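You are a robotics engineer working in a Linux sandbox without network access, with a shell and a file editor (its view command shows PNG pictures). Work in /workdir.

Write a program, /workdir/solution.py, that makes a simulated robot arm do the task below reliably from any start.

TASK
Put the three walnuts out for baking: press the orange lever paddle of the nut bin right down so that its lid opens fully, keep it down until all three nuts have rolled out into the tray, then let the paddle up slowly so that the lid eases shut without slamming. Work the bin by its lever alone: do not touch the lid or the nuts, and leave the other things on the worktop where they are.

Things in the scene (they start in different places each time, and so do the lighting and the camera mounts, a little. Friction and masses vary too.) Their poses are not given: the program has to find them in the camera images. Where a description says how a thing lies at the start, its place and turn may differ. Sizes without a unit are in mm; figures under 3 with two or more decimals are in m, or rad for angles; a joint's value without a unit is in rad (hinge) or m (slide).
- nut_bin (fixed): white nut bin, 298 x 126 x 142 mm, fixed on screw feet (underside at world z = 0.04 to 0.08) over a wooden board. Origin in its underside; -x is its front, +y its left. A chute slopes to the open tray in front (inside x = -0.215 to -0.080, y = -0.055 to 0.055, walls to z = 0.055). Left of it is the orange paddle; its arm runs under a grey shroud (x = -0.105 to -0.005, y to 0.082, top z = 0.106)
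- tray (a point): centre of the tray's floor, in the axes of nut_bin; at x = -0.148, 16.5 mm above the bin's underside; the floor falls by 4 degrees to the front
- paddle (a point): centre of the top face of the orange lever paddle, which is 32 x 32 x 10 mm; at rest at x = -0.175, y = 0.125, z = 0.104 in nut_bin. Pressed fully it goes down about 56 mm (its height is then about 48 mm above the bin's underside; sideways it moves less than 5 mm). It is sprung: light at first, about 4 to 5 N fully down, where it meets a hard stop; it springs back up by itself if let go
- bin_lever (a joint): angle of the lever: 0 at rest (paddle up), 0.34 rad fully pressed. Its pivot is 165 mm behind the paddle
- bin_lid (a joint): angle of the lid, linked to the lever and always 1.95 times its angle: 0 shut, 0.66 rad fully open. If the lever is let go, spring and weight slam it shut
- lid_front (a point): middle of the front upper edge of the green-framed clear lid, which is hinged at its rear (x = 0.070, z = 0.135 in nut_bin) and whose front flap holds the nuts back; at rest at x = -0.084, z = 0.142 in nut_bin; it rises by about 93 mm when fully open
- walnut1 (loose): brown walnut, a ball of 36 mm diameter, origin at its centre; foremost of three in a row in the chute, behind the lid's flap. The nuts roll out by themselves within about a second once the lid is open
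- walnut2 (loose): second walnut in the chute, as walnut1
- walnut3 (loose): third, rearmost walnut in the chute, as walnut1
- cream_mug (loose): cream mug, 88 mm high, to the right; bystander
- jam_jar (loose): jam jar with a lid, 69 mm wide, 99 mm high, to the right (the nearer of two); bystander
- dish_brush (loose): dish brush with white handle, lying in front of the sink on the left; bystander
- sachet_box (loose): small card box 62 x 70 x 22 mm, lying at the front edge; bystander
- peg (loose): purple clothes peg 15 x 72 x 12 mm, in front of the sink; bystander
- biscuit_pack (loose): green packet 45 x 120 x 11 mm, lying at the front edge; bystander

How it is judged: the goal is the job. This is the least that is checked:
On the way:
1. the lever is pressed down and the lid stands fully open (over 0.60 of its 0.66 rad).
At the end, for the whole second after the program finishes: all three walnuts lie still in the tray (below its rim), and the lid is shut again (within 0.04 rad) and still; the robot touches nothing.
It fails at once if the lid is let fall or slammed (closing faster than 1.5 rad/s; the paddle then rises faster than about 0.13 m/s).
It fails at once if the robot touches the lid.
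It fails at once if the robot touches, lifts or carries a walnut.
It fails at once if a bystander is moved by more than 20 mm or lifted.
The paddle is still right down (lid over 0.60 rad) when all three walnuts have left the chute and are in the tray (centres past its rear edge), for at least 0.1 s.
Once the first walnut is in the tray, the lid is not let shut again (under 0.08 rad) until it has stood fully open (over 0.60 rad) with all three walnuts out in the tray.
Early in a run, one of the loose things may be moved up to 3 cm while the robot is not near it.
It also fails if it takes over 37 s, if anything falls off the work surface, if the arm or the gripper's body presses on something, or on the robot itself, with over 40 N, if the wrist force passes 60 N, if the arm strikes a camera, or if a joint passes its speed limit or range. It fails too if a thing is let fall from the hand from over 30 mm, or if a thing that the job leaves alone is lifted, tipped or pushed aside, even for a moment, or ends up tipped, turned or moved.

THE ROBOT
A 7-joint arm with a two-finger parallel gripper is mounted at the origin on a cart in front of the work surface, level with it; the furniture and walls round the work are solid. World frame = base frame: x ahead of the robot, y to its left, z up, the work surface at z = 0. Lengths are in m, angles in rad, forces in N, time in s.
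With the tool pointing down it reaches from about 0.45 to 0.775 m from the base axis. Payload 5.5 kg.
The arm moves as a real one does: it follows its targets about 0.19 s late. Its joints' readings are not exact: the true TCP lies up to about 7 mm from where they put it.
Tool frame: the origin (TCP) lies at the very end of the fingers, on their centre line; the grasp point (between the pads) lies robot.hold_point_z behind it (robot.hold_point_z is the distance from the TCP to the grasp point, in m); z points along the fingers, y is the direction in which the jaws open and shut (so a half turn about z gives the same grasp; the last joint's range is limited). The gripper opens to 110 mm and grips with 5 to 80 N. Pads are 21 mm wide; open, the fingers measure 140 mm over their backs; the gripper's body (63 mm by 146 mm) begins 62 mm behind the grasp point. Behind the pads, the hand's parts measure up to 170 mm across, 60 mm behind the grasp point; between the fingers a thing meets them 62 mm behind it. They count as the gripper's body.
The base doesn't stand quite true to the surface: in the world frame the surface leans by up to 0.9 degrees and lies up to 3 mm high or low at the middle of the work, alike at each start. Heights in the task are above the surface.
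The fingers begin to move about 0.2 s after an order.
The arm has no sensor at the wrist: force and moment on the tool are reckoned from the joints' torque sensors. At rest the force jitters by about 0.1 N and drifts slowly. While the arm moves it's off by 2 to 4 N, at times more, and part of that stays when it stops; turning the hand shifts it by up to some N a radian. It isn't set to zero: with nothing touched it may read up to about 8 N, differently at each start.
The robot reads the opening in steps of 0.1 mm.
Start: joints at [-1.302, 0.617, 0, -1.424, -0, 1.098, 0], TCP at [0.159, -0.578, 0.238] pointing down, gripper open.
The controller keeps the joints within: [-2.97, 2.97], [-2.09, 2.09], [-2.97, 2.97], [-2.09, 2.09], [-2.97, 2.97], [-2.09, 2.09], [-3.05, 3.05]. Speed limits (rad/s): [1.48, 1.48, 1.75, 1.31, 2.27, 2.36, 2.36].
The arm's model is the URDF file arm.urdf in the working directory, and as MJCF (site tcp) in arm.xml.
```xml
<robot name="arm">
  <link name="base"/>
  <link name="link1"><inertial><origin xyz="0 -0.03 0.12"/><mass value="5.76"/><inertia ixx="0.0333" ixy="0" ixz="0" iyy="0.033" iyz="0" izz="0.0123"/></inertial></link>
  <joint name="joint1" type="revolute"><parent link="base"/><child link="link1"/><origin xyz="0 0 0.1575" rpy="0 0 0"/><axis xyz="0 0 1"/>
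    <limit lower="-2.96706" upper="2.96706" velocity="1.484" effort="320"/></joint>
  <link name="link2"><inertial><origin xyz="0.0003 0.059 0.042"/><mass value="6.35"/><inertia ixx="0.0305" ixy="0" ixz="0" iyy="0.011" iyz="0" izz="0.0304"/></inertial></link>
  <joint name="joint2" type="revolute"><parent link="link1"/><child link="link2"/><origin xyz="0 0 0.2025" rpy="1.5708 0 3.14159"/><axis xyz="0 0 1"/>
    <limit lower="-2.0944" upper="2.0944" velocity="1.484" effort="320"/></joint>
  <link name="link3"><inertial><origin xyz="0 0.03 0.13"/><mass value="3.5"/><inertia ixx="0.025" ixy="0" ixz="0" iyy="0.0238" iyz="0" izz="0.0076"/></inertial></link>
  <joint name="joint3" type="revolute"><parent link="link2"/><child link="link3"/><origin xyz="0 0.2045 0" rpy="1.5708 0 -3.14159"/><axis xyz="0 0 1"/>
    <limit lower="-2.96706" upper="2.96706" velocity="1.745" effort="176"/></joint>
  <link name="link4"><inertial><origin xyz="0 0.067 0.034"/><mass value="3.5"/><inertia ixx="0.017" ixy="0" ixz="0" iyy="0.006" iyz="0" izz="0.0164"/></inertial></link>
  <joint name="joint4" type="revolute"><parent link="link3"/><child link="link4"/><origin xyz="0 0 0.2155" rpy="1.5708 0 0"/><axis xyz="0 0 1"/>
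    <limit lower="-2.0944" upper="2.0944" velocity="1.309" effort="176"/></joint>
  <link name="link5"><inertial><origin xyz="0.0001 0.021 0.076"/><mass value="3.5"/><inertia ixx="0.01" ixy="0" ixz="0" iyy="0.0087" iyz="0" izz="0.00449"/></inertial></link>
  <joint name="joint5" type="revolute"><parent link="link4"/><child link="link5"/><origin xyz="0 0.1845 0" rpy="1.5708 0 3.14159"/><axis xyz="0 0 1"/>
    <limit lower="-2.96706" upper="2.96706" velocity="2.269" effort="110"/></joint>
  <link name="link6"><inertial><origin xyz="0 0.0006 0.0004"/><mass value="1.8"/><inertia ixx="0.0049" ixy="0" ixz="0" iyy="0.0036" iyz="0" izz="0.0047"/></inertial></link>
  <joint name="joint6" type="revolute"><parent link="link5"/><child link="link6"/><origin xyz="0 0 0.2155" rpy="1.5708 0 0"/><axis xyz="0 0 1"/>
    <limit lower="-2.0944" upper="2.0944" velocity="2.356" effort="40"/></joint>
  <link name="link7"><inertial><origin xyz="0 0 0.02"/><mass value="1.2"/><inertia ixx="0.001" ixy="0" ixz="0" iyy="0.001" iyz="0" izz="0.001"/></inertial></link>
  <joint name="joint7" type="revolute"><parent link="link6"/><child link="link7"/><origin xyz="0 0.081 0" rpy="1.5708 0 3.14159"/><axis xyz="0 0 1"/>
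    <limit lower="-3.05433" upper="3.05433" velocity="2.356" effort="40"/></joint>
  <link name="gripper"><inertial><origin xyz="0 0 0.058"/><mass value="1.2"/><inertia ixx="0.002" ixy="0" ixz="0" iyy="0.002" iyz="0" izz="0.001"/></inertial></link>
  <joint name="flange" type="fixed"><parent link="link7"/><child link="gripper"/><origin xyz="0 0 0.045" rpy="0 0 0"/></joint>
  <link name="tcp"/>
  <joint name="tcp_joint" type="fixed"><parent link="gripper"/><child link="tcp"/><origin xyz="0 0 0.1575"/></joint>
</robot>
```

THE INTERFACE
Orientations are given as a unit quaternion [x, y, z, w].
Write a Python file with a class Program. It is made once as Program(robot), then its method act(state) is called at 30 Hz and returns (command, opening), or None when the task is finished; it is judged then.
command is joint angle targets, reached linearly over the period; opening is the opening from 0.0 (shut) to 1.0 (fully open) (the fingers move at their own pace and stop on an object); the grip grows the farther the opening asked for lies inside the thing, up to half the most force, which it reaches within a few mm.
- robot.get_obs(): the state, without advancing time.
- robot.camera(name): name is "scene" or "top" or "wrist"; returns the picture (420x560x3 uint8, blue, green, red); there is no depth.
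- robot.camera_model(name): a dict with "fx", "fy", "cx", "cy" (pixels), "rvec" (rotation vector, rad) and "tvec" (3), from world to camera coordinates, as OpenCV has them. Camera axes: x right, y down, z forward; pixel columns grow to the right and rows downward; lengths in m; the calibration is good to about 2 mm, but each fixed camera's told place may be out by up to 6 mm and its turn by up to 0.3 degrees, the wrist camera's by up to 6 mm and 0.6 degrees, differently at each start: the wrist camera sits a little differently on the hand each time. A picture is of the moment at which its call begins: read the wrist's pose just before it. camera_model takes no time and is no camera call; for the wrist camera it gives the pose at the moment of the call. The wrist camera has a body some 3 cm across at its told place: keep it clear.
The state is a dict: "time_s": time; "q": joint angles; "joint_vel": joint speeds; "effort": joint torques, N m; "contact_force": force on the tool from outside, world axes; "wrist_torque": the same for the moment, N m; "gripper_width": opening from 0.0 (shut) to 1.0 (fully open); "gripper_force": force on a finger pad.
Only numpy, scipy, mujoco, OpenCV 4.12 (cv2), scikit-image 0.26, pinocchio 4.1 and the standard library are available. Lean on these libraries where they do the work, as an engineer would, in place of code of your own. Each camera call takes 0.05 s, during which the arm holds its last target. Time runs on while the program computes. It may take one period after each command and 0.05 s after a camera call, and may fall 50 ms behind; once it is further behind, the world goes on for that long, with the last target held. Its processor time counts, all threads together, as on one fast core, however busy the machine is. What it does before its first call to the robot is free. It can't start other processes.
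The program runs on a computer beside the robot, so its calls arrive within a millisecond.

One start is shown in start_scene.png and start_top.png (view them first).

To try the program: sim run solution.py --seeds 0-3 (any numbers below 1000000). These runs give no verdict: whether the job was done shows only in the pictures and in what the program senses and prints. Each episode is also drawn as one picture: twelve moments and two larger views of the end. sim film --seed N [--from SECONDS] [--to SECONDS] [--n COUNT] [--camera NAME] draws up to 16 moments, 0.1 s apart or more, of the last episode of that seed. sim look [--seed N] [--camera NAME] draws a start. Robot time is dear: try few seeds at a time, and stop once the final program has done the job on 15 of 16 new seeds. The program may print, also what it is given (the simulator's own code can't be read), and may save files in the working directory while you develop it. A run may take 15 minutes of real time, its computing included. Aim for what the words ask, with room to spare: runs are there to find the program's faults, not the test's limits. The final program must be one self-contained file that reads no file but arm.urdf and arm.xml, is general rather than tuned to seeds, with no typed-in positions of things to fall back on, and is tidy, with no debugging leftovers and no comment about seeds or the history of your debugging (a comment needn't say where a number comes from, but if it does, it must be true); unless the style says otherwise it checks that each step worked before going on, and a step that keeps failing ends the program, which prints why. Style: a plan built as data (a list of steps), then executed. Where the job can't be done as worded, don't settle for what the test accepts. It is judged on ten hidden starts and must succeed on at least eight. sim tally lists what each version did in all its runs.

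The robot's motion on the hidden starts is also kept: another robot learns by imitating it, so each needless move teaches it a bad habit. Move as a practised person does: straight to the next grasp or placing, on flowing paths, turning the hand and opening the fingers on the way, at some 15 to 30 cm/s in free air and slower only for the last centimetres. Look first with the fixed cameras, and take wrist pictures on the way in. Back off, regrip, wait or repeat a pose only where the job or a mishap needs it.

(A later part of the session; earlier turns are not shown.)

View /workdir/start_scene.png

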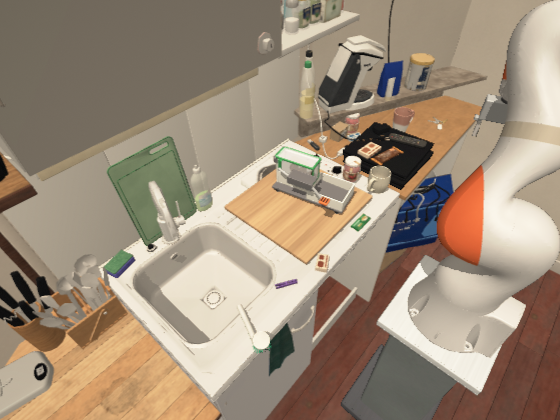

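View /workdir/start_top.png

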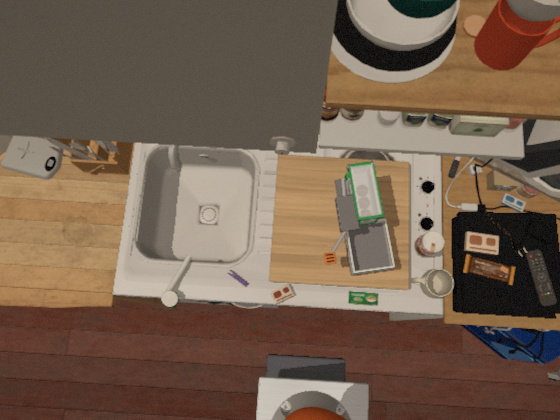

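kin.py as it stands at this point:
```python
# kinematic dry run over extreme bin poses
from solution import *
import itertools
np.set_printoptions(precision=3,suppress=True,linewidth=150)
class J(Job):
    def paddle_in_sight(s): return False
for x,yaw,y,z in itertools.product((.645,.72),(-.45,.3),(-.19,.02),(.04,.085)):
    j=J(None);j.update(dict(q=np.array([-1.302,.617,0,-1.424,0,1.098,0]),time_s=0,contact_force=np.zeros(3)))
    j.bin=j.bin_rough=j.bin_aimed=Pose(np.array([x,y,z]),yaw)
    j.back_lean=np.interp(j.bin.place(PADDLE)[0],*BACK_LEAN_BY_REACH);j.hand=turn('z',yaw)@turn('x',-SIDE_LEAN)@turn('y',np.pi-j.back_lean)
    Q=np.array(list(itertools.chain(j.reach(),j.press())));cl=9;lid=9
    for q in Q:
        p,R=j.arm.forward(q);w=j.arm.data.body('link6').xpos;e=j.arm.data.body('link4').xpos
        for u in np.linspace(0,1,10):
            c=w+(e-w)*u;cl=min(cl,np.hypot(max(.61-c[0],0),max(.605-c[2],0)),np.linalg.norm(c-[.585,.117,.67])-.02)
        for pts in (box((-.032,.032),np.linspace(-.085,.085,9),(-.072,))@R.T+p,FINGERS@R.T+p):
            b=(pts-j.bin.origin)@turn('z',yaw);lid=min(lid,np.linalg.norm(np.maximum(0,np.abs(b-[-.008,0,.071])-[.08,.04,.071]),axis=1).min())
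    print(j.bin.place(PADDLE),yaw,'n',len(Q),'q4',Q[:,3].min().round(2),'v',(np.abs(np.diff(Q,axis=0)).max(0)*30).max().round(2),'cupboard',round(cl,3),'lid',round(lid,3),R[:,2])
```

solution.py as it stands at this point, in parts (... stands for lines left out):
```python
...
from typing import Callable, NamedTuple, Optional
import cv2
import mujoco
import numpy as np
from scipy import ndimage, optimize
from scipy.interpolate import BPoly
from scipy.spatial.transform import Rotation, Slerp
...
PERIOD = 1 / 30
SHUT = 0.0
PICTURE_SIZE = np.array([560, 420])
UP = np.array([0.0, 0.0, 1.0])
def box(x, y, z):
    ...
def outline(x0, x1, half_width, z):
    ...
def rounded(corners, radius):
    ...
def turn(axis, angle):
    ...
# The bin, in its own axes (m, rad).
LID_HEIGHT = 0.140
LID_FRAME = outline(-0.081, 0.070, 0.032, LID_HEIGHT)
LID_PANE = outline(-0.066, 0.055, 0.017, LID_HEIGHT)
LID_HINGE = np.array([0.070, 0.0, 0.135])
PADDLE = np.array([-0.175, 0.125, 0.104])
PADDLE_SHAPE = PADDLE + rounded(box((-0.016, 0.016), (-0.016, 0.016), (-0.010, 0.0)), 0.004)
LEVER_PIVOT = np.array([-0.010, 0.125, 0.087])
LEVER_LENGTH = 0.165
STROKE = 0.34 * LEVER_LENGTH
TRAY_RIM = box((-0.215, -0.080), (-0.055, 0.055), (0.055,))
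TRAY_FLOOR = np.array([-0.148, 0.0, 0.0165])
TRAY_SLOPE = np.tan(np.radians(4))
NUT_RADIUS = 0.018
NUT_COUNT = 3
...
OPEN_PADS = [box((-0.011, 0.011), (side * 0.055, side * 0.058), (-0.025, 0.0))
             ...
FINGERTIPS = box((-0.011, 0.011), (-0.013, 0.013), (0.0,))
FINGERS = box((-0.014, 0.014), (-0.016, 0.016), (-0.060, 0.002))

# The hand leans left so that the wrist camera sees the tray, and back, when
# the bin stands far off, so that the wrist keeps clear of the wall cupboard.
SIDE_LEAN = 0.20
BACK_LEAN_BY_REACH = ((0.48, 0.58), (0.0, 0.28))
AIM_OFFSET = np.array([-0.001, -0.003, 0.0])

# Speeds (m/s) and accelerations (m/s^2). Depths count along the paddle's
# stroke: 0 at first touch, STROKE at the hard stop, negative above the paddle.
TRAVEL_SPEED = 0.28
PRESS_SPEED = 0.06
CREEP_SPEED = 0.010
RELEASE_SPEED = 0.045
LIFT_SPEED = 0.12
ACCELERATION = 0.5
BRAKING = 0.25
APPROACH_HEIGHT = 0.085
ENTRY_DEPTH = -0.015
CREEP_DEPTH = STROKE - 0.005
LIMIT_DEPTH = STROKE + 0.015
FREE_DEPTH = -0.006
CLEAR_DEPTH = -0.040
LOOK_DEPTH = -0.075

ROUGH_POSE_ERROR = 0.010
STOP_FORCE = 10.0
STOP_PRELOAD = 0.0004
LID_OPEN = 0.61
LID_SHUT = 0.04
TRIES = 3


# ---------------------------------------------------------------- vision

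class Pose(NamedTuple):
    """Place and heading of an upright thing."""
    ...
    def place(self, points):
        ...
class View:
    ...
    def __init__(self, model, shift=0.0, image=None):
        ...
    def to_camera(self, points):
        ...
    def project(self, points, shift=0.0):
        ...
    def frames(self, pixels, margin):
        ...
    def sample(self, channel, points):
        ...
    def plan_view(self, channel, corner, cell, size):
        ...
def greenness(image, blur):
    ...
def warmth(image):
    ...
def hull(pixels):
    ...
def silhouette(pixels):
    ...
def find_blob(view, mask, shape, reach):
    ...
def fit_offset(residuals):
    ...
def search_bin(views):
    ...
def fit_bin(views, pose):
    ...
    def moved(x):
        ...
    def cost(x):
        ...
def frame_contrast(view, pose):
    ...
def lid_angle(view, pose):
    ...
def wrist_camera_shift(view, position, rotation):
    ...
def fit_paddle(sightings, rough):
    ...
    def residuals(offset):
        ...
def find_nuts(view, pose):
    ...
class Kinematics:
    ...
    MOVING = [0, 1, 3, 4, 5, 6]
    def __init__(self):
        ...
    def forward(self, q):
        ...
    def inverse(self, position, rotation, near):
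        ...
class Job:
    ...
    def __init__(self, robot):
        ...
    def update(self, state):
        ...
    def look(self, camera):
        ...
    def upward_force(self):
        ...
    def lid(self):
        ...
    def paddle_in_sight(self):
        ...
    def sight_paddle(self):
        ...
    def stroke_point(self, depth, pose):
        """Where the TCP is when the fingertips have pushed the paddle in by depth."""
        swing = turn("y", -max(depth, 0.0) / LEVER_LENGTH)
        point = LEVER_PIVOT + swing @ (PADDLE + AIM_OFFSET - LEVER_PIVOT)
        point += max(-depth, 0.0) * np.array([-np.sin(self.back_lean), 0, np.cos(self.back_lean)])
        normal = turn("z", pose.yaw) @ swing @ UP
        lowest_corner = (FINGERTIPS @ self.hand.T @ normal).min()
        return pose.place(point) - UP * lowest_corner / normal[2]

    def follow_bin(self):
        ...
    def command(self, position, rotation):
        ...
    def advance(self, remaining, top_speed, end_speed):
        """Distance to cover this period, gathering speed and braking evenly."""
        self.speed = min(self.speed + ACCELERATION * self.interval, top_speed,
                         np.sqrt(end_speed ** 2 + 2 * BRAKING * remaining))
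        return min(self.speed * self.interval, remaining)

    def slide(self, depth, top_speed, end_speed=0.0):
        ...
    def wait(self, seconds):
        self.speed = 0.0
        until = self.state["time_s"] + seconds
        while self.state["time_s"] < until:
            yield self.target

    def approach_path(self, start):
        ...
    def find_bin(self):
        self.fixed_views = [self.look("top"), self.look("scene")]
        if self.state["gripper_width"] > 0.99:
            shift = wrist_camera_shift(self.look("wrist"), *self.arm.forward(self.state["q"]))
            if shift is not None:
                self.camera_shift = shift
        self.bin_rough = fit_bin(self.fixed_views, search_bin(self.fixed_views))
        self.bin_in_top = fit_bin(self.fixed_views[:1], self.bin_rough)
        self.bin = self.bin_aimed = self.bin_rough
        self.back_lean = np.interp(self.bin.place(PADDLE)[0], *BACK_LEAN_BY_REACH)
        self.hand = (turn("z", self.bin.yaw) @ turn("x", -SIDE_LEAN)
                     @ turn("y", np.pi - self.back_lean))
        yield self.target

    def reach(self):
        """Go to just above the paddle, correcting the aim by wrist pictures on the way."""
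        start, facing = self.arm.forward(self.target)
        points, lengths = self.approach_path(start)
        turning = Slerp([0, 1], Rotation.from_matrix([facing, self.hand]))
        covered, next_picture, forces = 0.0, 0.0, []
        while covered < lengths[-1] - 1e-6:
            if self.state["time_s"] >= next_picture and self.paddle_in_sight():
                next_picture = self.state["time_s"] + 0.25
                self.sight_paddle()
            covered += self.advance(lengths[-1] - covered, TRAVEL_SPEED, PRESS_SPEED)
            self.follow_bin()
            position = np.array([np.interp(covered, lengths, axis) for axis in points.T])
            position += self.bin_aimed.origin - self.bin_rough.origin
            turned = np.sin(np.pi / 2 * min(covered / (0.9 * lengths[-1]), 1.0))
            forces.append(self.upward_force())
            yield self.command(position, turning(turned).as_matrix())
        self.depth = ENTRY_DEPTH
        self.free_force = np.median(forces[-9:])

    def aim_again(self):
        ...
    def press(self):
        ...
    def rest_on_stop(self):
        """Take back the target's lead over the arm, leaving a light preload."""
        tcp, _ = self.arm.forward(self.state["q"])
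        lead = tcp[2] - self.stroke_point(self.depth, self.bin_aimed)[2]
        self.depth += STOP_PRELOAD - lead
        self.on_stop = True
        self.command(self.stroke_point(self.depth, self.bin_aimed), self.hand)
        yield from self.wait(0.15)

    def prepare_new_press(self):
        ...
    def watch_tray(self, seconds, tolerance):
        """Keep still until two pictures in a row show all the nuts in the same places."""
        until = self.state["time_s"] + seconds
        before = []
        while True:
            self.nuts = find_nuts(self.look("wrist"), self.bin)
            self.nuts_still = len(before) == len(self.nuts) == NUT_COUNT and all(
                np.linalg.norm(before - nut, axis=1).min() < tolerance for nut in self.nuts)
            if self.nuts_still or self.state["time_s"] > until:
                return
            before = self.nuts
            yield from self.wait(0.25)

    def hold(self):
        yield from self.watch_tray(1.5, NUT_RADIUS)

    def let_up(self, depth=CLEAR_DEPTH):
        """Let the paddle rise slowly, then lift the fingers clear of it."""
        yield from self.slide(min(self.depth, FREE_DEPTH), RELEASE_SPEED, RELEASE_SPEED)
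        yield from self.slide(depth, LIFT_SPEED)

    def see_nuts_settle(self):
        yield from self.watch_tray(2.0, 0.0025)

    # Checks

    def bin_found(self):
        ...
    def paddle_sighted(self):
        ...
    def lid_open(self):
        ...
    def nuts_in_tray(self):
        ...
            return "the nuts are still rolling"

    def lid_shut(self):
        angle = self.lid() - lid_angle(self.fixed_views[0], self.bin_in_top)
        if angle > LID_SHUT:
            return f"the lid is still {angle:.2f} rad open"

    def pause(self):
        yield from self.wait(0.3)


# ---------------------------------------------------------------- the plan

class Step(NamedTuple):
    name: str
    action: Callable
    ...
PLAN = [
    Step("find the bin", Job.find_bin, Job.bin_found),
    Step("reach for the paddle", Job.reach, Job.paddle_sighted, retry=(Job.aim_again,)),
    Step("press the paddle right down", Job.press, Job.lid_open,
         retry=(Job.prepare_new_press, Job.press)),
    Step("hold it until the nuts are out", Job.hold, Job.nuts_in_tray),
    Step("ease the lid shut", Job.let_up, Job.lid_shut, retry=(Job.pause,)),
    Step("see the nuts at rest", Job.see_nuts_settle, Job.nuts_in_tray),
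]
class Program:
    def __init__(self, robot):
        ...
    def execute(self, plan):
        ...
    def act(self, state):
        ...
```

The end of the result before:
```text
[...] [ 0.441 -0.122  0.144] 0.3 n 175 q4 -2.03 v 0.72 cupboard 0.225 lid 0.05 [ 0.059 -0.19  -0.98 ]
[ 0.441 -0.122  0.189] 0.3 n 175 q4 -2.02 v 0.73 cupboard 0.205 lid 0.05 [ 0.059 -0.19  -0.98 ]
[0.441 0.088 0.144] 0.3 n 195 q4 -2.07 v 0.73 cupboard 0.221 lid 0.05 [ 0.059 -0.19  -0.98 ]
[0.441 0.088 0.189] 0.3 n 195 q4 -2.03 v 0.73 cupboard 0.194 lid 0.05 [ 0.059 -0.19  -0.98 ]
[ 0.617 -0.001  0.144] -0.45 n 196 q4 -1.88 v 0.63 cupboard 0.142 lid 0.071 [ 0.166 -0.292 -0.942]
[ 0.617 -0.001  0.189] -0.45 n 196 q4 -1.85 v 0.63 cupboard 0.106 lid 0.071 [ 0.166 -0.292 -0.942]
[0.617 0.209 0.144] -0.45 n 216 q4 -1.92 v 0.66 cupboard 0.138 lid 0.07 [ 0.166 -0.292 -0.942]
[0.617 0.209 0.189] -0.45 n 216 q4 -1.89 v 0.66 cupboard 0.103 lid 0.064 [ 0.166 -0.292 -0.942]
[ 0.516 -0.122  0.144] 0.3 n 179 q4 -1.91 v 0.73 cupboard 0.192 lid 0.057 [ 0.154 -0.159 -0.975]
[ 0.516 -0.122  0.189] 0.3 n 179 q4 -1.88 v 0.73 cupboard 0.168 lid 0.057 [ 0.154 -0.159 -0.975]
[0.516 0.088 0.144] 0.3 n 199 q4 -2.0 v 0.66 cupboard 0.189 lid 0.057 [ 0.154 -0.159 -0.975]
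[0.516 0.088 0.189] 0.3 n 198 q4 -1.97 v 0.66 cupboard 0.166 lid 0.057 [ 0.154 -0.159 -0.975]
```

```bash
cd /workdir; cat > tail.py <<'E'

import pickle,os
np.set_printoptions(precision=4,suppress=True,linewidth=170)
_P=Program
_look=Job.look
def look(s,c):
    v=_look(s,c);s.__dict__.setdefault('pics',[]).append((c,s.state['time_s'],v.image));return v
Job.look=look
_lid=Job.lid
def lid(s):
    a=_lid(s);print('lid %.3f t=%.2f'%(a,s.state['time_s']));return a
Job.lid=lid
_fn=find_nuts
def find_nuts(v,p):
    n=_fn(v,p);print(' nuts',(n[np.argsort(n[:,0])][:,:2]*1000).round().ravel() if len(n) else n);return n
_ros=Job.rest_on_stop
def ros(s):
    g=_ros(s);x=next(g);print('stop t=%.2f depth-STROKE %.1f mm'%(s.state['time_s'],(s.depth-STROKE)*1e3),'sightings',len(s.sightings),'corr',(s.bin.origin-s.bin_rough.origin)*1e3,'shift',s.camera_shift*1e3,'paddle',s.bin.place(PADDLE),round(s.bin.yaw,2));yield x;yield from g
Job.rest_on_stop=ros
class Program(_P):
    log=[];end=None
    def act(s,st):
        j=s.job
        if s.end is None:
            c=_P.act(s,st)
            s.log.append(np.r_[st['time_s'],j.arm.forward(j.target)[0],j.arm.forward(st['q'])[0],st['contact_force'],j.free_force,j.depth or 0])
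            if c is not None: return c
            s.end=st['time_s'];print('end',s.end)
        if st['time_s']<s.end+1: return j.target,0.
        find_nuts(j.look('wrist'),j.bin)
        pickle.dump((np.array(s.log),j.pics),open('data/d_%.4f.pkl'%j.bin.origin[0],'wb'))
E
cat > v3.py <<'E'
import pickle,cv2,numpy as np,glob,sys
np.set_printoptions(precision=4,suppress=True,linewidth=170)
rows=[]
for f in sorted(glob.glob('data/d_*')):
    log,pics=pickle.load(open(f,'rb'));w=[p for p in pics if p[0]=='wrist'][1:]
    w=(w[:6]+w[-1:]+w[-1:]*7)[:7]
    rows.append(np.hstack([cv2.putText(cv2.resize(p[2],None,fx=.5,fy=.5),'%.2f'%p[1],(5,15),0,.5,(255,0,0),2) for p in w]))
    k=(log[:,11]>0)&(log[:,11]<.048)&(np.gradient(log[:,11])>0);print(f,'max force before stop',(log[k,9]-log[k,10]).max().round(1),'max rise speed',(np.diff(log[:,6])/np.diff(log[:,0]))[(log[1:,6]<log[:,6].min()+.058)].max().round(3))
if len(sys.argv)>1: print(log[75::2])
cv2.imwrite('a.png',np.vstack(rows))
E
cat solution.py tail.py > dev.py; rm -f data/d_*; sim run dev.py --seeds 0-4; python3 v3.py 1
```

View /workdir/a.png

```text
seed 0: ran (10.45 s)
  peaks (forces smoothed over 0.04 s; joint_speed as a share of its limit): {'wrist_N': 21.17, 'joint_speed': 0.44}
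  printed:
    stop t=5.47 depth-STROKE 0.4 mm sightings 1 corr [-0.037   3.8606 -2.913 ] shift [ 2.3585  3.6255 -3.2723] paddle [0.5986 0.07   0.1405] -0.4
    lid 0.665 t=5.63
     nuts [-200.   -6. -162.   -4. -125.   -5.]
     nuts [-200.   -6. -162.   -4. -126.   -4.]
    lid -0.040 t=7.82
     nuts [-199.   -3. -162.   -2. -126.   -2.]
     nuts [-198.   -2. -162.   -3. -126.   -2.]
    Done: three walnuts are in the tray and the lid is shut.
    end 8.0833
     nuts [-199.   -3. -162.   -2. -126.   -2.]
seed 1: ran (10.5 s)
  peaks (forces smoothed over 0.04 s; joint_speed as a share of its limit): {'wrist_N': 18.97, 'joint_speed': 0.45}
  printed:
    stop t=5.48 depth-STROKE 1.8 mm sightings 2 corr [ 4.7272 -7.3688 -7.5119] shift [-3.5144  2.6586 -2.4351] paddle [0.5017 0.0778 0.1472] 0.22
    lid 0.670 t=5.65
     nuts [-200.   -4. -163.   -4. -129.    0.]
     nuts [-200.   -4. -163.   -4. -129.    0.]
    lid -0.010 t=7.87
     nuts [-199.   -2. -164.   -3. -125.   -4.]
     nuts [-199.   -2. -163.   -3. -125.   -4.]
    Done: three walnuts are in the tray and the lid is shut.
    end 8.1333
     nuts [-200.   -2. -163.   -3. -126.   -4.]
seed 2: ran (9.55 s)
  peaks (forces smoothed over 0.04 s; joint_speed as a share of its limit): {'wrist_N': 20.8, 'joint_speed': 0.44}
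  printed:
    stop t=4.67 depth-STROKE -5.1 mm sightings 1 corr [-5.4728  6.413   4.4497] shift [1.4459 3.8907 0.1022] paddle [ 0.5379 -0.0018  0.1672] -0.34
    lid 0.670 t=4.83
     nuts [-203.  -12. -166.  -13. -127.  -13.]
     nuts [-203.  -12. -166.  -13. -127.  -13.]
    lid -0.035 t=6.92
     nuts [-201.   -9. -164.  -10. -127.  -10.]
     nuts [-201.   -9. -164.  -10. -127.  -10.]
    Done: three walnuts are in the tray and the lid is shut.
    end 7.1833
     nuts [-201.  -10. -164.  -10. -126.  -11.]
seed 3: ran (10.1 s)
  peaks (forces smoothed over 0.04 s; joint_speed as a share of its limit): {'wrist_N': 22.2, 'joint_speed': 0.44}
  printed:
    stop t=5.08 depth-STROKE 1.4 mm sightings 2 corr [-3.3711  3.0447 -3.3533] shift [ 0.6762  0.4361 -4.8575] paddle [ 0.4807 -0.0165  0.1737] -0.03
    lid 0.675 t=5.25
     nuts [-199.   -4. -162.   -3. -127.    0.]
     nuts [-198.   -3. -162.   -3. -127.    0.]
    lid -0.025 t=7.47
     nuts [-198.   -2. -162.   -1. -126.    0.]
     nuts [-198.   -2. -162.   -2. -125.   -2.]
    Done: three walnuts are in the tray and the lid is shut.
    end 7.7333
     nuts [-198.   -2. -162.   -2. -125.   -2.]
seed 4: ran (10.45 s)
  peaks (forces smoothed over 0.04 s; joint_speed as a share of its limit): {'wrist_N': 19.12, 'joint_speed': 0.45}
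  printed:
    stop t=5.50 depth-STROKE -2.1 mm sightings 1 corr [  6.4853  -1.713  -11.2401] shift [ 0.5948 -2.1399  2.0277] paddle [0.5873 0.1613 0.1749] -0.36
    lid 0.670 t=5.67
     nuts [-199.   -9. -161.   -8. -123.   -8.]
     nuts [-199.   -9. -161.   -8. -123.   -8.]
    lid 0.000 t=7.82
     nuts [-197.   -6. -160.   -6. -123.   -6.]
     nuts [-198.   -6. -160.   -6. -123.   -6.]
    Done: three walnuts are in the tray and the lid is shut.
    end 8.0833
     nuts [-197.   -6. -160.   -5. -123.   -6.]
seed 0 drawn, picture: /workdir/pics/film_20_0.png
seed 1 drawn, picture: /workdir/pics/film_20_1.png
seed 2 drawn, picture: /workdir/pics/film_20_2.png
seed 3 drawn, picture: /workdir/pics/film_20_3.png
seed 4 drawn, picture: /workdir/pics/film_20_4.png
5 run
data/d_0.6517.pkl max force before stop 4.2 max rise speed 0.044
data/d_0.6604.pkl max force before stop 6.0 max rise speed 0.049
data/d_0.7000.pkl max force before stop 3.7 max rise speed 0.047
data/d_0.7065.pkl max force before stop 4.5 max rise speed 0.049
data/d_0.7120.pkl max force before stop 4.1 max rise speed 0.049
[[  2.65     0.5323  -0.0592   0.2271   0.5082  -0.1166   0.2297  -2.8135   0.1978  -7.2009   0.       0.    ]
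 [  2.7167   0.5393  -0.042    0.2259   0.5158  -0.0996   0.2291  -4.3302   0.9847  -7.9546   0.       0.    ]
 [  2.7833   0.5461  -0.0248   0.2245   0.5232  -0.0825   0.2283  -3.9336   1.0656  -7.2592   0.       0.    ]
 [  2.85     0.5524  -0.0084   0.2228   0.5305  -0.0653   0.2273  -3.9597  -0.9281  -6.6833   0.       0.    ]
 [  2.9167   0.5583   0.0069   0.2207   0.5376  -0.0481   0.2262  -2.8025   1.2766  -6.6964   0.       0.    ]
 [  2.9833   0.5637   0.0211   0.2182   0.5443  -0.0312   0.2248  -3.7081   1.6326  -6.8788   0.       0.    ]
 [  3.05     0.5687   0.0341   0.2151   0.5507  -0.0149   0.2231  -1.0008   1.1521  -7.6653   0.       0.    ]
 [  3.1167   0.5733   0.0464   0.2105   0.5566   0.0005   0.2211  -2.9964   0.991   -7.226    0.       0.    ]
 [  3.2333   0.5809   0.0636   0.1982   0.5654   0.0239   0.2168  -2.8979   1.2965  -5.7099   0.       0.    ]
 [  3.3      0.5844   0.0683   0.1896   0.5696   0.0346   0.2135  -5.2198  -0.6529  -5.2368   0.       0.    ]
 [  3.3667   0.5871   0.0699   0.1811   0.5746   0.0465   0.2075  -4.5381   0.1206  -5.831    0.       0.    ]
 [  3.4333   0.5892   0.07     0.1736   0.579    0.0562   0.2001  -4.8613   2.0242  -7.0862   0.       0.    ]
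 [  3.5      0.5909   0.0697   0.1673   0.5826   0.0626   0.1921  -5.0693   3.5408  -5.586    0.       0.    ]
 [  3.5667   0.5923   0.0692   0.1621   0.5856   0.0662   0.1842  -4.8072   2.0925  -6.6679   0.       0.    ]
 [  3.6333   0.5932   0.0689   0.1587   0.588    0.0679   0.1769  -3.6115   0.0838  -8.1016  -5.831   -0.013 ]
 [  3.7      0.5942   0.0685   0.1548   0.5898   0.0686   0.1705  -3.9422   1.2445  -7.7367  -5.831   -0.009 ]
 [  3.7667   0.5952   0.0681   0.1509   0.5914   0.0688   0.1653  -3.9469   0.6704  -7.5002  -5.831   -0.005 ]
 [  3.8333   0.5962   0.0677   0.1471   0.5926   0.0687   0.1607  -3.7286   0.0981  -6.5374  -5.831   -0.001 ]
 [  3.9      0.5962   0.0677   0.1429   0.5938   0.0685   0.1564  -3.9991   0.2392  -6.3684  -5.831    0.003 ]
 [  3.9667   0.5959   0.0678   0.1386   0.5948   0.0682   0.1524  -4.7204   0.8779  -6.2921  -5.831    0.007 ]
 [  4.0333   0.5958   0.0679   0.1343   0.5955   0.0679   0.1483  -4.4439   2.0283  -5.7247  -5.831    0.011 ]
 [  4.1      0.5957   0.0679   0.13     0.5957   0.0679   0.1442  -6.8222   2.7166  -2.8696  -5.831    0.015 ]
 [  4.1667   0.5957   0.0679   0.1257   0.5957   0.0679   0.1399  -6.9639   3.1089  -2.7745  -5.831    0.019 ]
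 [  4.2333   0.5958   0.0679   0.1214   0.5957   0.0679   0.1357  -6.4513   2.1454  -2.5643  -5.831    0.023 ]
 [  4.3      0.596    0.0678   0.1171   0.5956   0.0679   0.1314  -6.2284   2.0529  -3.844   -5.831    0.027 ]
 [  4.3667   0.5962   0.0677   0.1127   0.5956   0.0679   0.1271  -8.5728   1.343   -4.5501  -5.831    0.031 ]
 [  4.4333   0.5966   0.0675   0.1085   0.5957   0.0679   0.1228  -8.8003   2.3734  -3.8354  -5.831    0.035 ]
 [  4.5      0.5971   0.0674   0.1042   0.5958   0.0678   0.1184  -8.1876   0.924   -2.4221  -5.831    0.039 ]
 [  4.5667   0.5976   0.0671   0.0999   0.5961   0.0677   0.1141  -8.5974   1.1081  -2.3436  -5.831    0.043 ]
 [  4.6333   0.5982   0.0669   0.096    0.5964   0.0675   0.1099  -9.7719   1.3212  -2.004   -5.831    0.0469]
 [  4.7      0.5987   0.0667   0.0934   0.597    0.0673   0.1056  -8.5499   1.4589  -1.5218  -5.831    0.0497]
 [  4.7667   0.599    0.0666   0.0921   0.5973   0.0671   0.1015  -9.527    1.1672  -2.8968  -5.831    0.0511]
 [  4.8333   0.5991   0.0665   0.0915   0.5977   0.0669   0.0979 -10.329    1.4396  -3.0779  -5.831    0.0518]
 [  4.9      0.5992   0.0664   0.0909   0.5981   0.0667   0.0953 -10.7889   1.5453  -3.3084  -5.831    0.0524]
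 [  4.9667   0.5994   0.0664   0.0903   0.5984   0.0666   0.0935 -11.538    1.71    -3.537   -5.831    0.0531]
 [  5.0333   0.5995   0.0663   0.0897   0.5986   0.0665   0.0923 -11.459    1.5686  -3.0701  -5.831    0.0538]
 [  5.1      0.5997   0.0663   0.0891   0.5988   0.0664   0.0913 -11.9356   1.4732  -2.9166  -5.831    0.0544]
 [  5.1667   0.5998   0.0662   0.0885   0.5989   0.0664   0.0905 -11.622    0.863   -2.4347  -5.831    0.0551]
 [  5.2333   0.5999   0.0662   0.0878   0.5991   0.0663   0.0899 -12.3687   1.0813  -2.2403  -5.831    0.0558]
 [  5.3      0.6001   0.0661   0.0872   0.5992   0.0663   0.0892 -12.3422   1.3406  -2.6458  -5.831    0.0564]
 [  5.3667   0.6002   0.066    0.0866   0.5993   0.0662   0.0886 -12.9664   1.6728  -1.2507  -5.831    0.0571]
 [  5.4333   0.6004   0.066    0.086    0.5995   0.0661   0.088  -15.1957   1.7673   2.7482  -5.831    0.0578]
 [  5.5      0.6001   0.0661   0.0872   0.5996   0.0661   0.0875 -17.5071   2.4763   6.526   -5.831    0.0565]
 [  5.5667   0.6001   0.0661   0.0872   0.5997   0.0661   0.0871 -18.7242   2.6585   9.0774  -5.831    0.0565]
 [  5.6333   0.6001   0.0661   0.0872   0.5996   0.0661   0.0871 -18.9181   2.632    8.9476  -5.831    0.0565]
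 [  5.8      0.6001   0.0661   0.0872   0.5996   0.0661   0.0872 -18.6221   2.484    7.9118  -5.831    0.0565]
 [  5.8667   0.6001   0.0661   0.0872   0.5996   0.0661   0.0873 -18.4434   2.5235   7.805   -5.831    0.0565]
 [  5.9833   0.5992   0.0665   0.0911   0.5996   0.0661   0.0873 -18.433    2.4537   7.6658  -5.831    0.0522]
 [  6.05     0.5986   0.0667   0.0939   0.5996   0.0661   0.0874 -17.5281   2.436    6.1597  -5.831    0.0492]
 [  6.1167   0.5981   0.0669   0.0967   0.5993   0.0663   0.0885 -12.2974   2.0652  -3.2058  -5.831    0.0462]
 [  6.1833   0.5976   0.0671   0.0997   0.5989   0.0664   0.0906  -9.6063   1.7787  -4.2132  -5.831    0.0432]
 [  6.25     0.5972   0.0673   0.1029   0.5985   0.0666   0.0932  -8.6028   0.9802  -4.5213  -5.831    0.0402]
 [  6.3167   0.5968   0.0674   0.1062   0.5981   0.0668   0.096   -7.8177   1.7374  -4.034   -5.831    0.0372]
 [  6.3833   0.5965   0.0676   0.1094   0.5977   0.067    0.099   -6.02     1.276   -3.6052  -5.831    0.0342]
 [  6.45     0.5963   0.0677   0.1126   0.5973   0.0672   0.1021  -5.5865   1.2934  -3.5594  -5.831    0.0312]
 [  6.5167   0.596    0.0678   0.1158   0.597    0.0674   0.1053  -5.1267   0.9752  -3.3366  -5.831    0.0282]
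 [  6.5833   0.5959   0.0679   0.119    0.5967   0.0675   0.1085  -4.6198   1.4622  -3.5704  -5.831    0.0252]
 [  6.65     0.5958   0.0679   0.1223   0.5965   0.0676   0.1117  -3.7381   1.2323  -3.5426  -5.831    0.0222]
 [  6.7167   0.5957   0.0679   0.1255   0.5963   0.0677   0.1149  -2.9696   2.1242  -4.0983  -5.831    0.0192]
 [  6.7833   0.5957   0.0679   0.1287   0.5962   0.0678   0.1182  -3.4915   1.2565  -4.1958  -5.831    0.0162]
 [  6.85     0.5957   0.0679   0.132    0.5961   0.0679   0.1214  -2.5665   1.6466  -5.3294  -5.831    0.0132]
 [  6.9167   0.5958   0.0679   0.1352   0.596    0.0679   0.1247  -2.5646   2.1853  -3.9328  -5.831    0.0102]
 [  6.9833   0.5959   0.0678   0.1384   0.596    0.0679   0.1279  -3.1119   1.7247  -4.5667  -5.831    0.0072]
 [  7.05     0.5961   0.0677   0.1416   0.596    0.0679   0.1311  -2.9143   0.7365  -5.0899  -5.831    0.0042]
 [  7.1167   0.5964   0.0676   0.1449   0.5961   0.0679   0.1343  -2.9256   1.776   -4.6894  -5.831    0.0012]
 [  7.1833   0.596    0.0678   0.1479   0.5962   0.0678   0.1375  -2.2179   1.6614  -4.6023  -5.831   -0.0018]
 [  7.25     0.5952   0.0681   0.1508   0.5964   0.0678   0.1407  -1.3447   1.2391  -6.221   -5.831   -0.0049]
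 [  7.3167   0.5944   0.0685   0.1538   0.5963   0.0678   0.1439  -1.2882   0.0633  -5.7597  -5.831   -0.0081]
 [  7.3833   0.5929   0.0691   0.1594   0.596    0.0679   0.1469  -1.2801  -0.1716  -5.8517  -5.831   -0.0138]
 [  7.45     0.5911   0.0698   0.1664   0.5953   0.0681   0.1499  -2.4786  -0.7668  -9.2726  -5.831   -0.0211]
 [  7.5167   0.5895   0.0705   0.1723   0.5942   0.0685   0.1539  -1.7746   0.956   -8.1287  -5.831   -0.0273]
 [  7.5833   0.5882   0.071    0.1772   0.593    0.069    0.1591  -1.8485   1.3783  -8.1633  -5.831   -0.0323]
 [  7.65     0.5873   0.0714   0.1808   0.5916   0.0697   0.1647  -1.9558   1.3831  -7.5247  -5.831   -0.0362]
 [  7.7167   0.5866   0.0717   0.1834   0.5902   0.0703   0.1701  -2.2626   1.7558  -7.8452  -5.831   -0.0388]
 [  7.7833   0.5863   0.0719   0.1845   0.589    0.0708   0.1748  -2.3093   2.7286  -7.7385  -5.831   -0.04  ]
 [  7.95     0.5863   0.0719   0.1845   0.587    0.0716   0.1822  -2.6815   1.2218  -6.8672  -5.831   -0.04  ]
 [  8.0167   0.5863   0.0719   0.1845   0.5867   0.0717   0.1833  -2.615    1.0226  -6.668   -5.831   -0.04  ]
 [  8.0833   0.5863   0.0719   0.1845   0.5865   0.0718   0.1839  -2.2257   1.4287  -6.9015  -5.831   -0.04  ]]
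```

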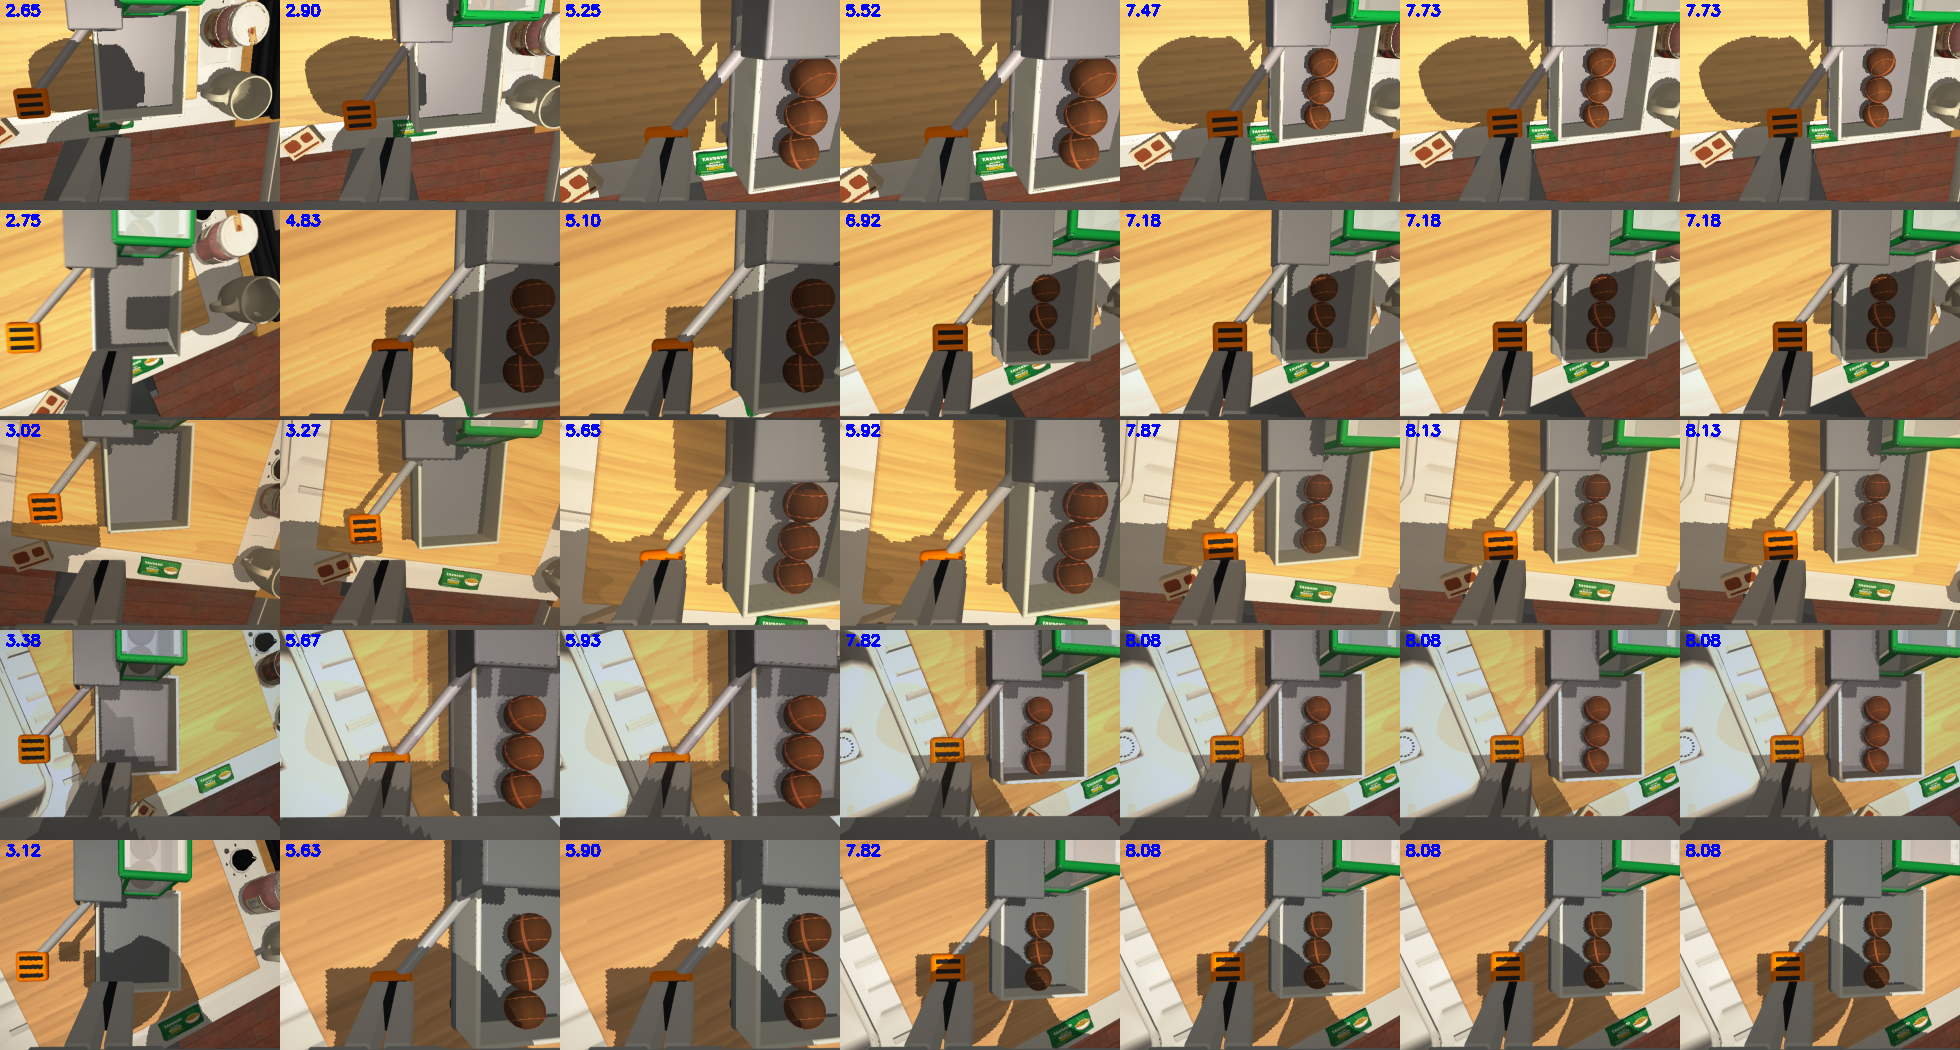

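```bash
cd /workdir; python3 - <<'E'
s=open('solution.py').read()
def rep(a,b):
    global s
    assert s.count(a)==1,a
    s=s.replace(a,b)
rep('[-0.010, 0.125, 0.087]','[-0.010, 0.125, 0.080]')
rep('''AIM_OFFSET =''','''# It comes down from a little in front, so that the fingers do not hide the paddle.
APPROACH_SLANT = 0.14
AIM_OFFSET =''')
rep('''        point += max(-depth, 0.0) * np.array([-np.sin(self.back_lean), 0, np.cos(self.back_lean)])''','''        point += max(-depth, 0.0) * turn("y", -self.back_lean - APPROACH_SLANT) @ UP''')
rep('self.state["time_s"] + 0.25\n','self.state["time_s"] + 0.19\n')
rep('''        self.speed = min(self.speed + ACCELERATION * self.interval, top_speed,
                         np.sqrt(end_speed ** 2 + 2 * BRAKING * remaining))
        return min(self.speed * self.interval, remaining)''','''        interval = self.interval if self.speed > 0 else PERIOD
        self.speed = min(self.speed + ACCELERATION * interval, top_speed,
                         np.sqrt(end_speed ** 2 + 2 * BRAKING * remaining))
        return min(self.speed * interval, remaining)''')
rep('''            if self.nuts_still or self''','''            yield self.target
            if self.nuts_still or self''')
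rep('yield from self.wait(0.25)','yield from self.wait(0.15)')
rep('''            if shift is not None:
                self.camera_shift = shift''','''            if shift is None:
                print("The finger pads were not seen: using the wrist camera's told place.")
            else:
                self.camera_shift = shift''')
rep('''
    def pause(self):
        yield from self.wait(0.3)
''','')
rep('''    def see_nuts_settle''','''    def pause(self):
        yield from self.wait(0.3)

    def see_nuts_settle''')
rep('''ROUGH_POSE_ERROR = 0.010
STOP_FORCE = 10.0
STOP_PRELOAD = 0.0004
LID_OPEN = 0.61
LID_SHUT = 0.04
''','''ROUGH_POSE_ERROR = 0.010     # m; weighs as much as one pixel in a wrist picture
STOP_FORCE = 10.0            # N; twice the spring's force when right down
STOP_PRELOAD = 0.0003        # m
LID_OPEN = 0.61              # rad
LID_SHUT = 0.04              # rad
''')
open('solution.py','w').write(s)
E
python3 kin.py | cut -c1-100; cat solution.py tail.py > dev.py; rm -f data/d_*; sim run dev.py --seeds 2-5 | grep -v nuts..; python3 v3.py 1 | awk 'NR<5||NR%3==0'
```

```bash
cd /workdir; 
cat solution.py tail.py > f1.py; cat >> f1.py <<'E'
# fault: blind on the way in, then a false early stop
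_sp=Job.sight_paddle
Job.sight_paddle=lambda s:_sp(s) if s.depth is not None else None
_uf=Job.upward_force
def uf(s):
    if s.depth and s.depth>.03 and not hasattr(s,'once'): s.once=1;return _uf(s)+12
    return _uf(s)
Job.upward_force=uf
E
cat solution.py tail.py > f2.py; cat >> f2.py <<'E'
# fault: first aim misses the paddle by 40 mm to the left
_fp=fit_paddle;bad=[True]
def fit_paddle(si,r):
    p=_fp(si,r);return Pose(p.place(np.array([0,.04,0])),p.yaw) if bad[0] else p
_aa=Job.aim_again
def aa(s):
    bad[0]=False;yield from _aa(s)
Job.aim_again=aa
E
sim run f1.py --seeds 6; sim run f2.py --seeds 7
```

```text
[ 0.542 -0.001  0.144] -0.45 n 191 q4 -1.94 v 0.67 cupboard 0.167 lid 0.065 [ 0.07  -0.251 -0.965]
[ 0.542 -0.001  0.189] -0.45 n 191 q4 -1.91 v 0.67 cupboard 0.138 lid 0.065 [ 0.07  -0.251 -0.965]
[0.542 0.209 0.144] -0.45 n 212 q4 -1.95 v 0.68 cupboard 0.162 lid 0.059 [ 0.07  -0.251 -0.965]
[0.542 0.209 0.189] -0.45 n 212 q4 -1.93 v 0.68 cupboard 0.135 lid 0.053 [ 0.07  -0.251 -0.965]
[ 0.441 -0.122  0.144] 0.3 n 174 q4 -2.04 v 0.74 cupboard 0.232 lid 0.052 [ 0.059 -0.19  -0.98 ]
[ 0.441 -0.122  0.189] 0.3 n 174 q4 -2.02 v 0.75 cupboard 0.212 lid 0.052 [ 0.059 -0.19  -0.98 ]
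[0.441 0.088 0.144] 0.3 n 195 q4 -2.08 v 0.74 cupboard 0.229 lid 0.052 [ 0.059 -0.19  -0.98 ]
[0.441 0.088 0.189] 0.3 n 195 q4 -2.05 v 0.74 cupboard 0.201 lid 0.052 [ 0.059 -0.19  -0.98 ]
[ 0.617 -0.001  0.144] -0.45 n 196 q4 -1.9 v 0.64 cupboard 0.149 lid 0.073 [ 0.166 -0.292 -0.942]
[ 0.617 -0.001  0.189] -0.45 n 196 q4 -1.87 v 0.63 cupboard 0.113 lid 0.073 [ 0.166 -0.292 -0.942]
[0.617 0.209 0.144] -0.45 n 216 q4 -1.93 v 0.66 cupboard 0.145 lid 0.073 [ 0.166 -0.292 -0.942]
[0.617 0.209 0.189] -0.45 n 216 q4 -1.91 v 0.66 cupboard 0.11 lid 0.069 [ 0.166 -0.292 -0.942]
[ 0.516 -0.122  0.144] 0.3 n 178 q4 -1.93 v 0.74 cupboard 0.199 lid 0.06 [ 0.154 -0.159 -0.975]
[ 0.516 -0.122  0.189] 0.3 n 178 q4 -1.89 v 0.75 cupboard 0.174 lid 0.06 [ 0.154 -0.159 -0.975]
[0.516 0.088 0.144] 0.3 n 198 q4 -2.02 v 0.68 cupboard 0.197 lid 0.06 [ 0.154 -0.159 -0.975]
[0.516 0.088 0.189] 0.3 n 198 q4 -1.99 v 0.68 cupboard 0.173 lid 0.06 [ 0.154 -0.159 -0.975]
seed 2: ran (10.1 s)
  peaks (forces smoothed over 0.04 s; joint_speed as a share of its limit): {'wrist_N': 15.93, 'joint_speed': 0.45}
  printed:
    stop t=4.95 depth-STROKE -2.3 mm sightings 2 corr [-5.2927  4.596   7.5497] shift [1.4459 3.8907 0.1022] paddle [ 0.538  -0.0036  0.1703] -0.34
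    lid 0.665 t=5.12
    lid -0.035 t=7.37
    end 7.75
seed 3: ran (10.4 s)
  peaks (forces smoothed over 0.04 s; joint_speed as a share of its limit): {'wrist_N': 19.19, 'joint_speed': 0.45}
  printed:
    stop t=5.15 depth-STROKE 1.3 mm sightings 2 corr [-3.39    3.1323 -3.5475] shift [ 0.6762  0.4361 -4.8575] paddle [ 0.4806 -0.0164  0.1735] -0.03
    lid 0.670 t=5.32
    lid -0.025 t=7.67
    end 8.05
seed 4: ran (10.87 s)
  peaks (forces smoothed over 0.04 s; joint_speed as a share of its limit): {'wrist_N': 16.31, 'joint_speed': 0.46}
  printed:
    stop t=5.68 depth-STROKE -1.4 mm sightings 2 corr [  6.8352  -2.2681 -10.4731] shift [ 0.5948 -2.1399  2.0277] paddle [0.5876 0.1607 0.1757] -0.36
    lid 0.670 t=5.85
    lid 0.000 t=8.13
    end 8.5167
seed 5: ran (10.57 s)
  peaks (forces smoothed over 0.04 s; joint_speed as a share of its limit): {'wrist_N': 15.36, 'joint_speed': 0.45}
  printed:
    stop t=5.38 depth-STROKE -0.5 mm sightings 2 corr [ 3.3735 -1.194  -8.8434] shift [ 2.0056 -4.7687 -0.8797] paddle [0.5731 0.0653 0.1597] -0.22
    lid 0.665 t=5.55
    lid -0.005 t=7.83
    end 8.2167
seed 2 drawn, picture: /workdir/pics/film_24_2.png
seed 3 drawn, picture: /workdir/pics/film_24_3.png
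seed 4 drawn, picture: /workdir/pics/film_24_4.png
seed 5 drawn, picture: /workdir/pics/film_24_5.png
4 run
data/d_0.6517.pkl max force before stop 4.8 max rise speed 0.045
data/d_0.6606.pkl max force before stop 5.4 max rise speed 0.049
data/d_0.7068.pkl max force before stop 5.2 max rise speed 0.049
data/d_0.7165.pkl max force before stop 6.3 max rise speed 0.049
 [ 2.7167  0.5062 -0.0436  0.2446  0.4846 -0.102   0.2459 -3.2109 -5.223  -1.7462  0.      0.    ]
 [ 2.9167  0.5239  0.0058  0.241   0.5047 -0.0498  0.2446 -1.7959 -3.9397 -0.9757  0.      0.    ]
 [ 3.1167  0.5392  0.0446  0.2309  0.5224 -0.0007  0.2411 -3.0727 -3.9942 -1.6164  0.      0.    ]
 [ 3.4167  0.5602  0.0649  0.193   0.5453  0.0509  0.2216 -1.3957 -1.6646 -4.0107  0.      0.    ]
 [ 3.6167  0.5666  0.0637  0.1772  0.5578  0.0626  0.1981 -2.1218 -4.6202 -1.7632 -1.5805 -0.013 ]
 [ 3.8167  0.5711  0.0627  0.166   0.5655  0.0635  0.1797 -2.3493 -5.7168 -1.657  -1.5805 -0.001 ]
 [ 4.0167  0.5703  0.0629  0.1531  0.57    0.0629  0.1672 -2.3019 -5.0315  0.1002 -1.5805  0.011 ]
 [ 4.2167  0.5698  0.063   0.1402  0.5702  0.0629  0.1545 -5.657  -4.8548  2.3551 -1.5805  0.023 ]
 [ 4.4167  0.5702  0.0629  0.1272  0.5697  0.0629  0.1415 -6.1892 -4.308   4.5744 -1.5805  0.035 ]
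 [ 4.6167  0.5714  0.0626  0.1152  0.57    0.0627  0.1285 -5.6602 -6.4006  4.265  -1.5805  0.0469]
 [ 4.8167  0.5722  0.0625  0.1107  0.5712  0.0624  0.1171 -4.2318 -6.6612  3.1474 -1.5805  0.0518]
 [ 5.0167  0.5725  0.0624  0.1088  0.5719  0.0622  0.1115 -5.4249 -5.8628  4.0667 -1.5805  0.0538]
 [ 5.2167  0.5729  0.0623  0.1069  0.5723  0.0621  0.1091 -5.8271 -5.5917  4.8669 -1.5805  0.0558]
 [ 5.4167  0.5729  0.0623  0.1071  0.5726  0.062   0.1073 -8.0543 -5.5679 10.2903 -1.5805  0.0556]
 [ 5.7167  0.5729  0.0623  0.1071  0.5726  0.062   0.1072 -8.4816 -6.6251 10.0391 -1.5805  0.0556]
 [ 5.9667  0.5725  0.0624  0.1086  0.5726  0.062   0.1072 -8.2671 -6.5528  9.7336 -1.5805  0.0539]
 [ 6.1667  0.5712  0.0627  0.117   0.5722  0.0622  0.1092 -4.7231 -6.5163  2.0174 -1.5805  0.0449]
 [ 6.3667  0.5703  0.0629  0.1262  0.5712  0.0625  0.1164 -4.3983 -5.7875  1.8413 -1.5805  0.0359]
 [ 6.5667  0.5698  0.063   0.1359  0.5703  0.0627  0.1253 -4.3412 -3.9001  1.7557 -1.5805  0.0269]
 [ 6.7667  0.5699  0.063   0.1457  0.5698  0.0629  0.1349 -3.5417 -4.9028  2.1147 -1.5805  0.0179]
 [ 6.9667  0.5705  0.0628  0.1554  0.5699  0.063   0.1446 -4.1044 -2.5493  0.4839 -1.5805  0.0089]
 [ 7.1667  0.5715  0.0626  0.1651  0.5704  0.0629  0.1544 -4.7588 -4.1974 -0.2056 -1.5805 -0.0001]
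 [ 7.3667  0.5675  0.0635  0.1748  0.5709  0.0629  0.1639 -0.9845 -4.9637 -0.8292 -1.5805 -0.0107]
 [ 7.5667  0.5603  0.0651  0.1927  0.5674  0.0635  0.1748 -1.6387 -4.3404 -3.2912 -1.5805 -0.03  ]
 [ 7.7667  0.5568  0.0659  0.2016  0.5614  0.0649  0.1904 -2.1643 -4.4621 -1.4207 -1.5805 -0.0396]
 [ 8.0667  0.5566  0.0659  0.2019  0.557   0.0659  0.2011 -2.2937 -4.0432 -2.0493 -1.5805 -0.04  ]
```

```text
seed 6: ran (13.15 s)
  peaks (forces smoothed over 0.04 s; joint_speed as a share of its limit): {'wrist_N': 16.69, 'joint_speed': 0.44}
  printed:
    reach for the paddle: the wrist camera did not see the paddle
    stop t=6.33 depth-STROKE -39.3 mm sightings 1 corr [-2.654   1.3217 -6.1608] shift [ 2.3398  1.4456 -6.435 ] paddle [ 0.5382 -0.0084  0.156 ] -0.16
    lid 0.235 t=6.50
    press the paddle right down: the lid is only 0.24 rad open
    lid 0.215 t=6.50
    stop t=7.93 depth-STROKE 1.0 mm sightings 1 corr [-2.654   1.3217 -6.1608] shift [ 2.3398  1.4456 -6.435 ] paddle [ 0.5382 -0.0084  0.156 ] -0.16
    lid 0.660 t=8.10
     nuts [-200.   -4. -163.   -3. -126.   -3.]
     nuts [-200.   -4. -163.   -3. -126.   -3.]
    lid -0.025 t=10.42
     nuts [-199.   -2. -163.   -2. -127.   -1.]
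     nuts [-199.   -2. -163.   -2. -126.   -2.]
    Done: three walnuts are in the tray and the lid is shut.
    end 10.8
     nuts [-199.   -2. -163.   -2. -126.   -2.]
seed 6 drawn, picture: /workdir/pics/film_25_6.png
1 run
seed 7: ran (26.38 s)
  peaks (forces smoothed over 0.04 s; joint_speed as a share of its limit): {'wrist_N': 4.46, 'joint_speed': 0.46}
  printed:
    lid -0.035 t=7.18
    press the paddle right down: the hard stop was not felt (lid at -0.03 rad)
    lid -0.035 t=7.18
    lid -0.035 t=14.33
    press the paddle right down: the hard stop was not felt (lid at -0.03 rad)
    lid -0.035 t=14.33
    lid -0.035 t=21.48
    press the paddle right down: the hard stop was not felt (lid at -0.03 rad)
    Giving up after 3 tries to press the paddle right down.
    end 24.0333
     nuts []
seed 7 drawn, picture: /workdir/pics/film_26_7.png
1 run
```

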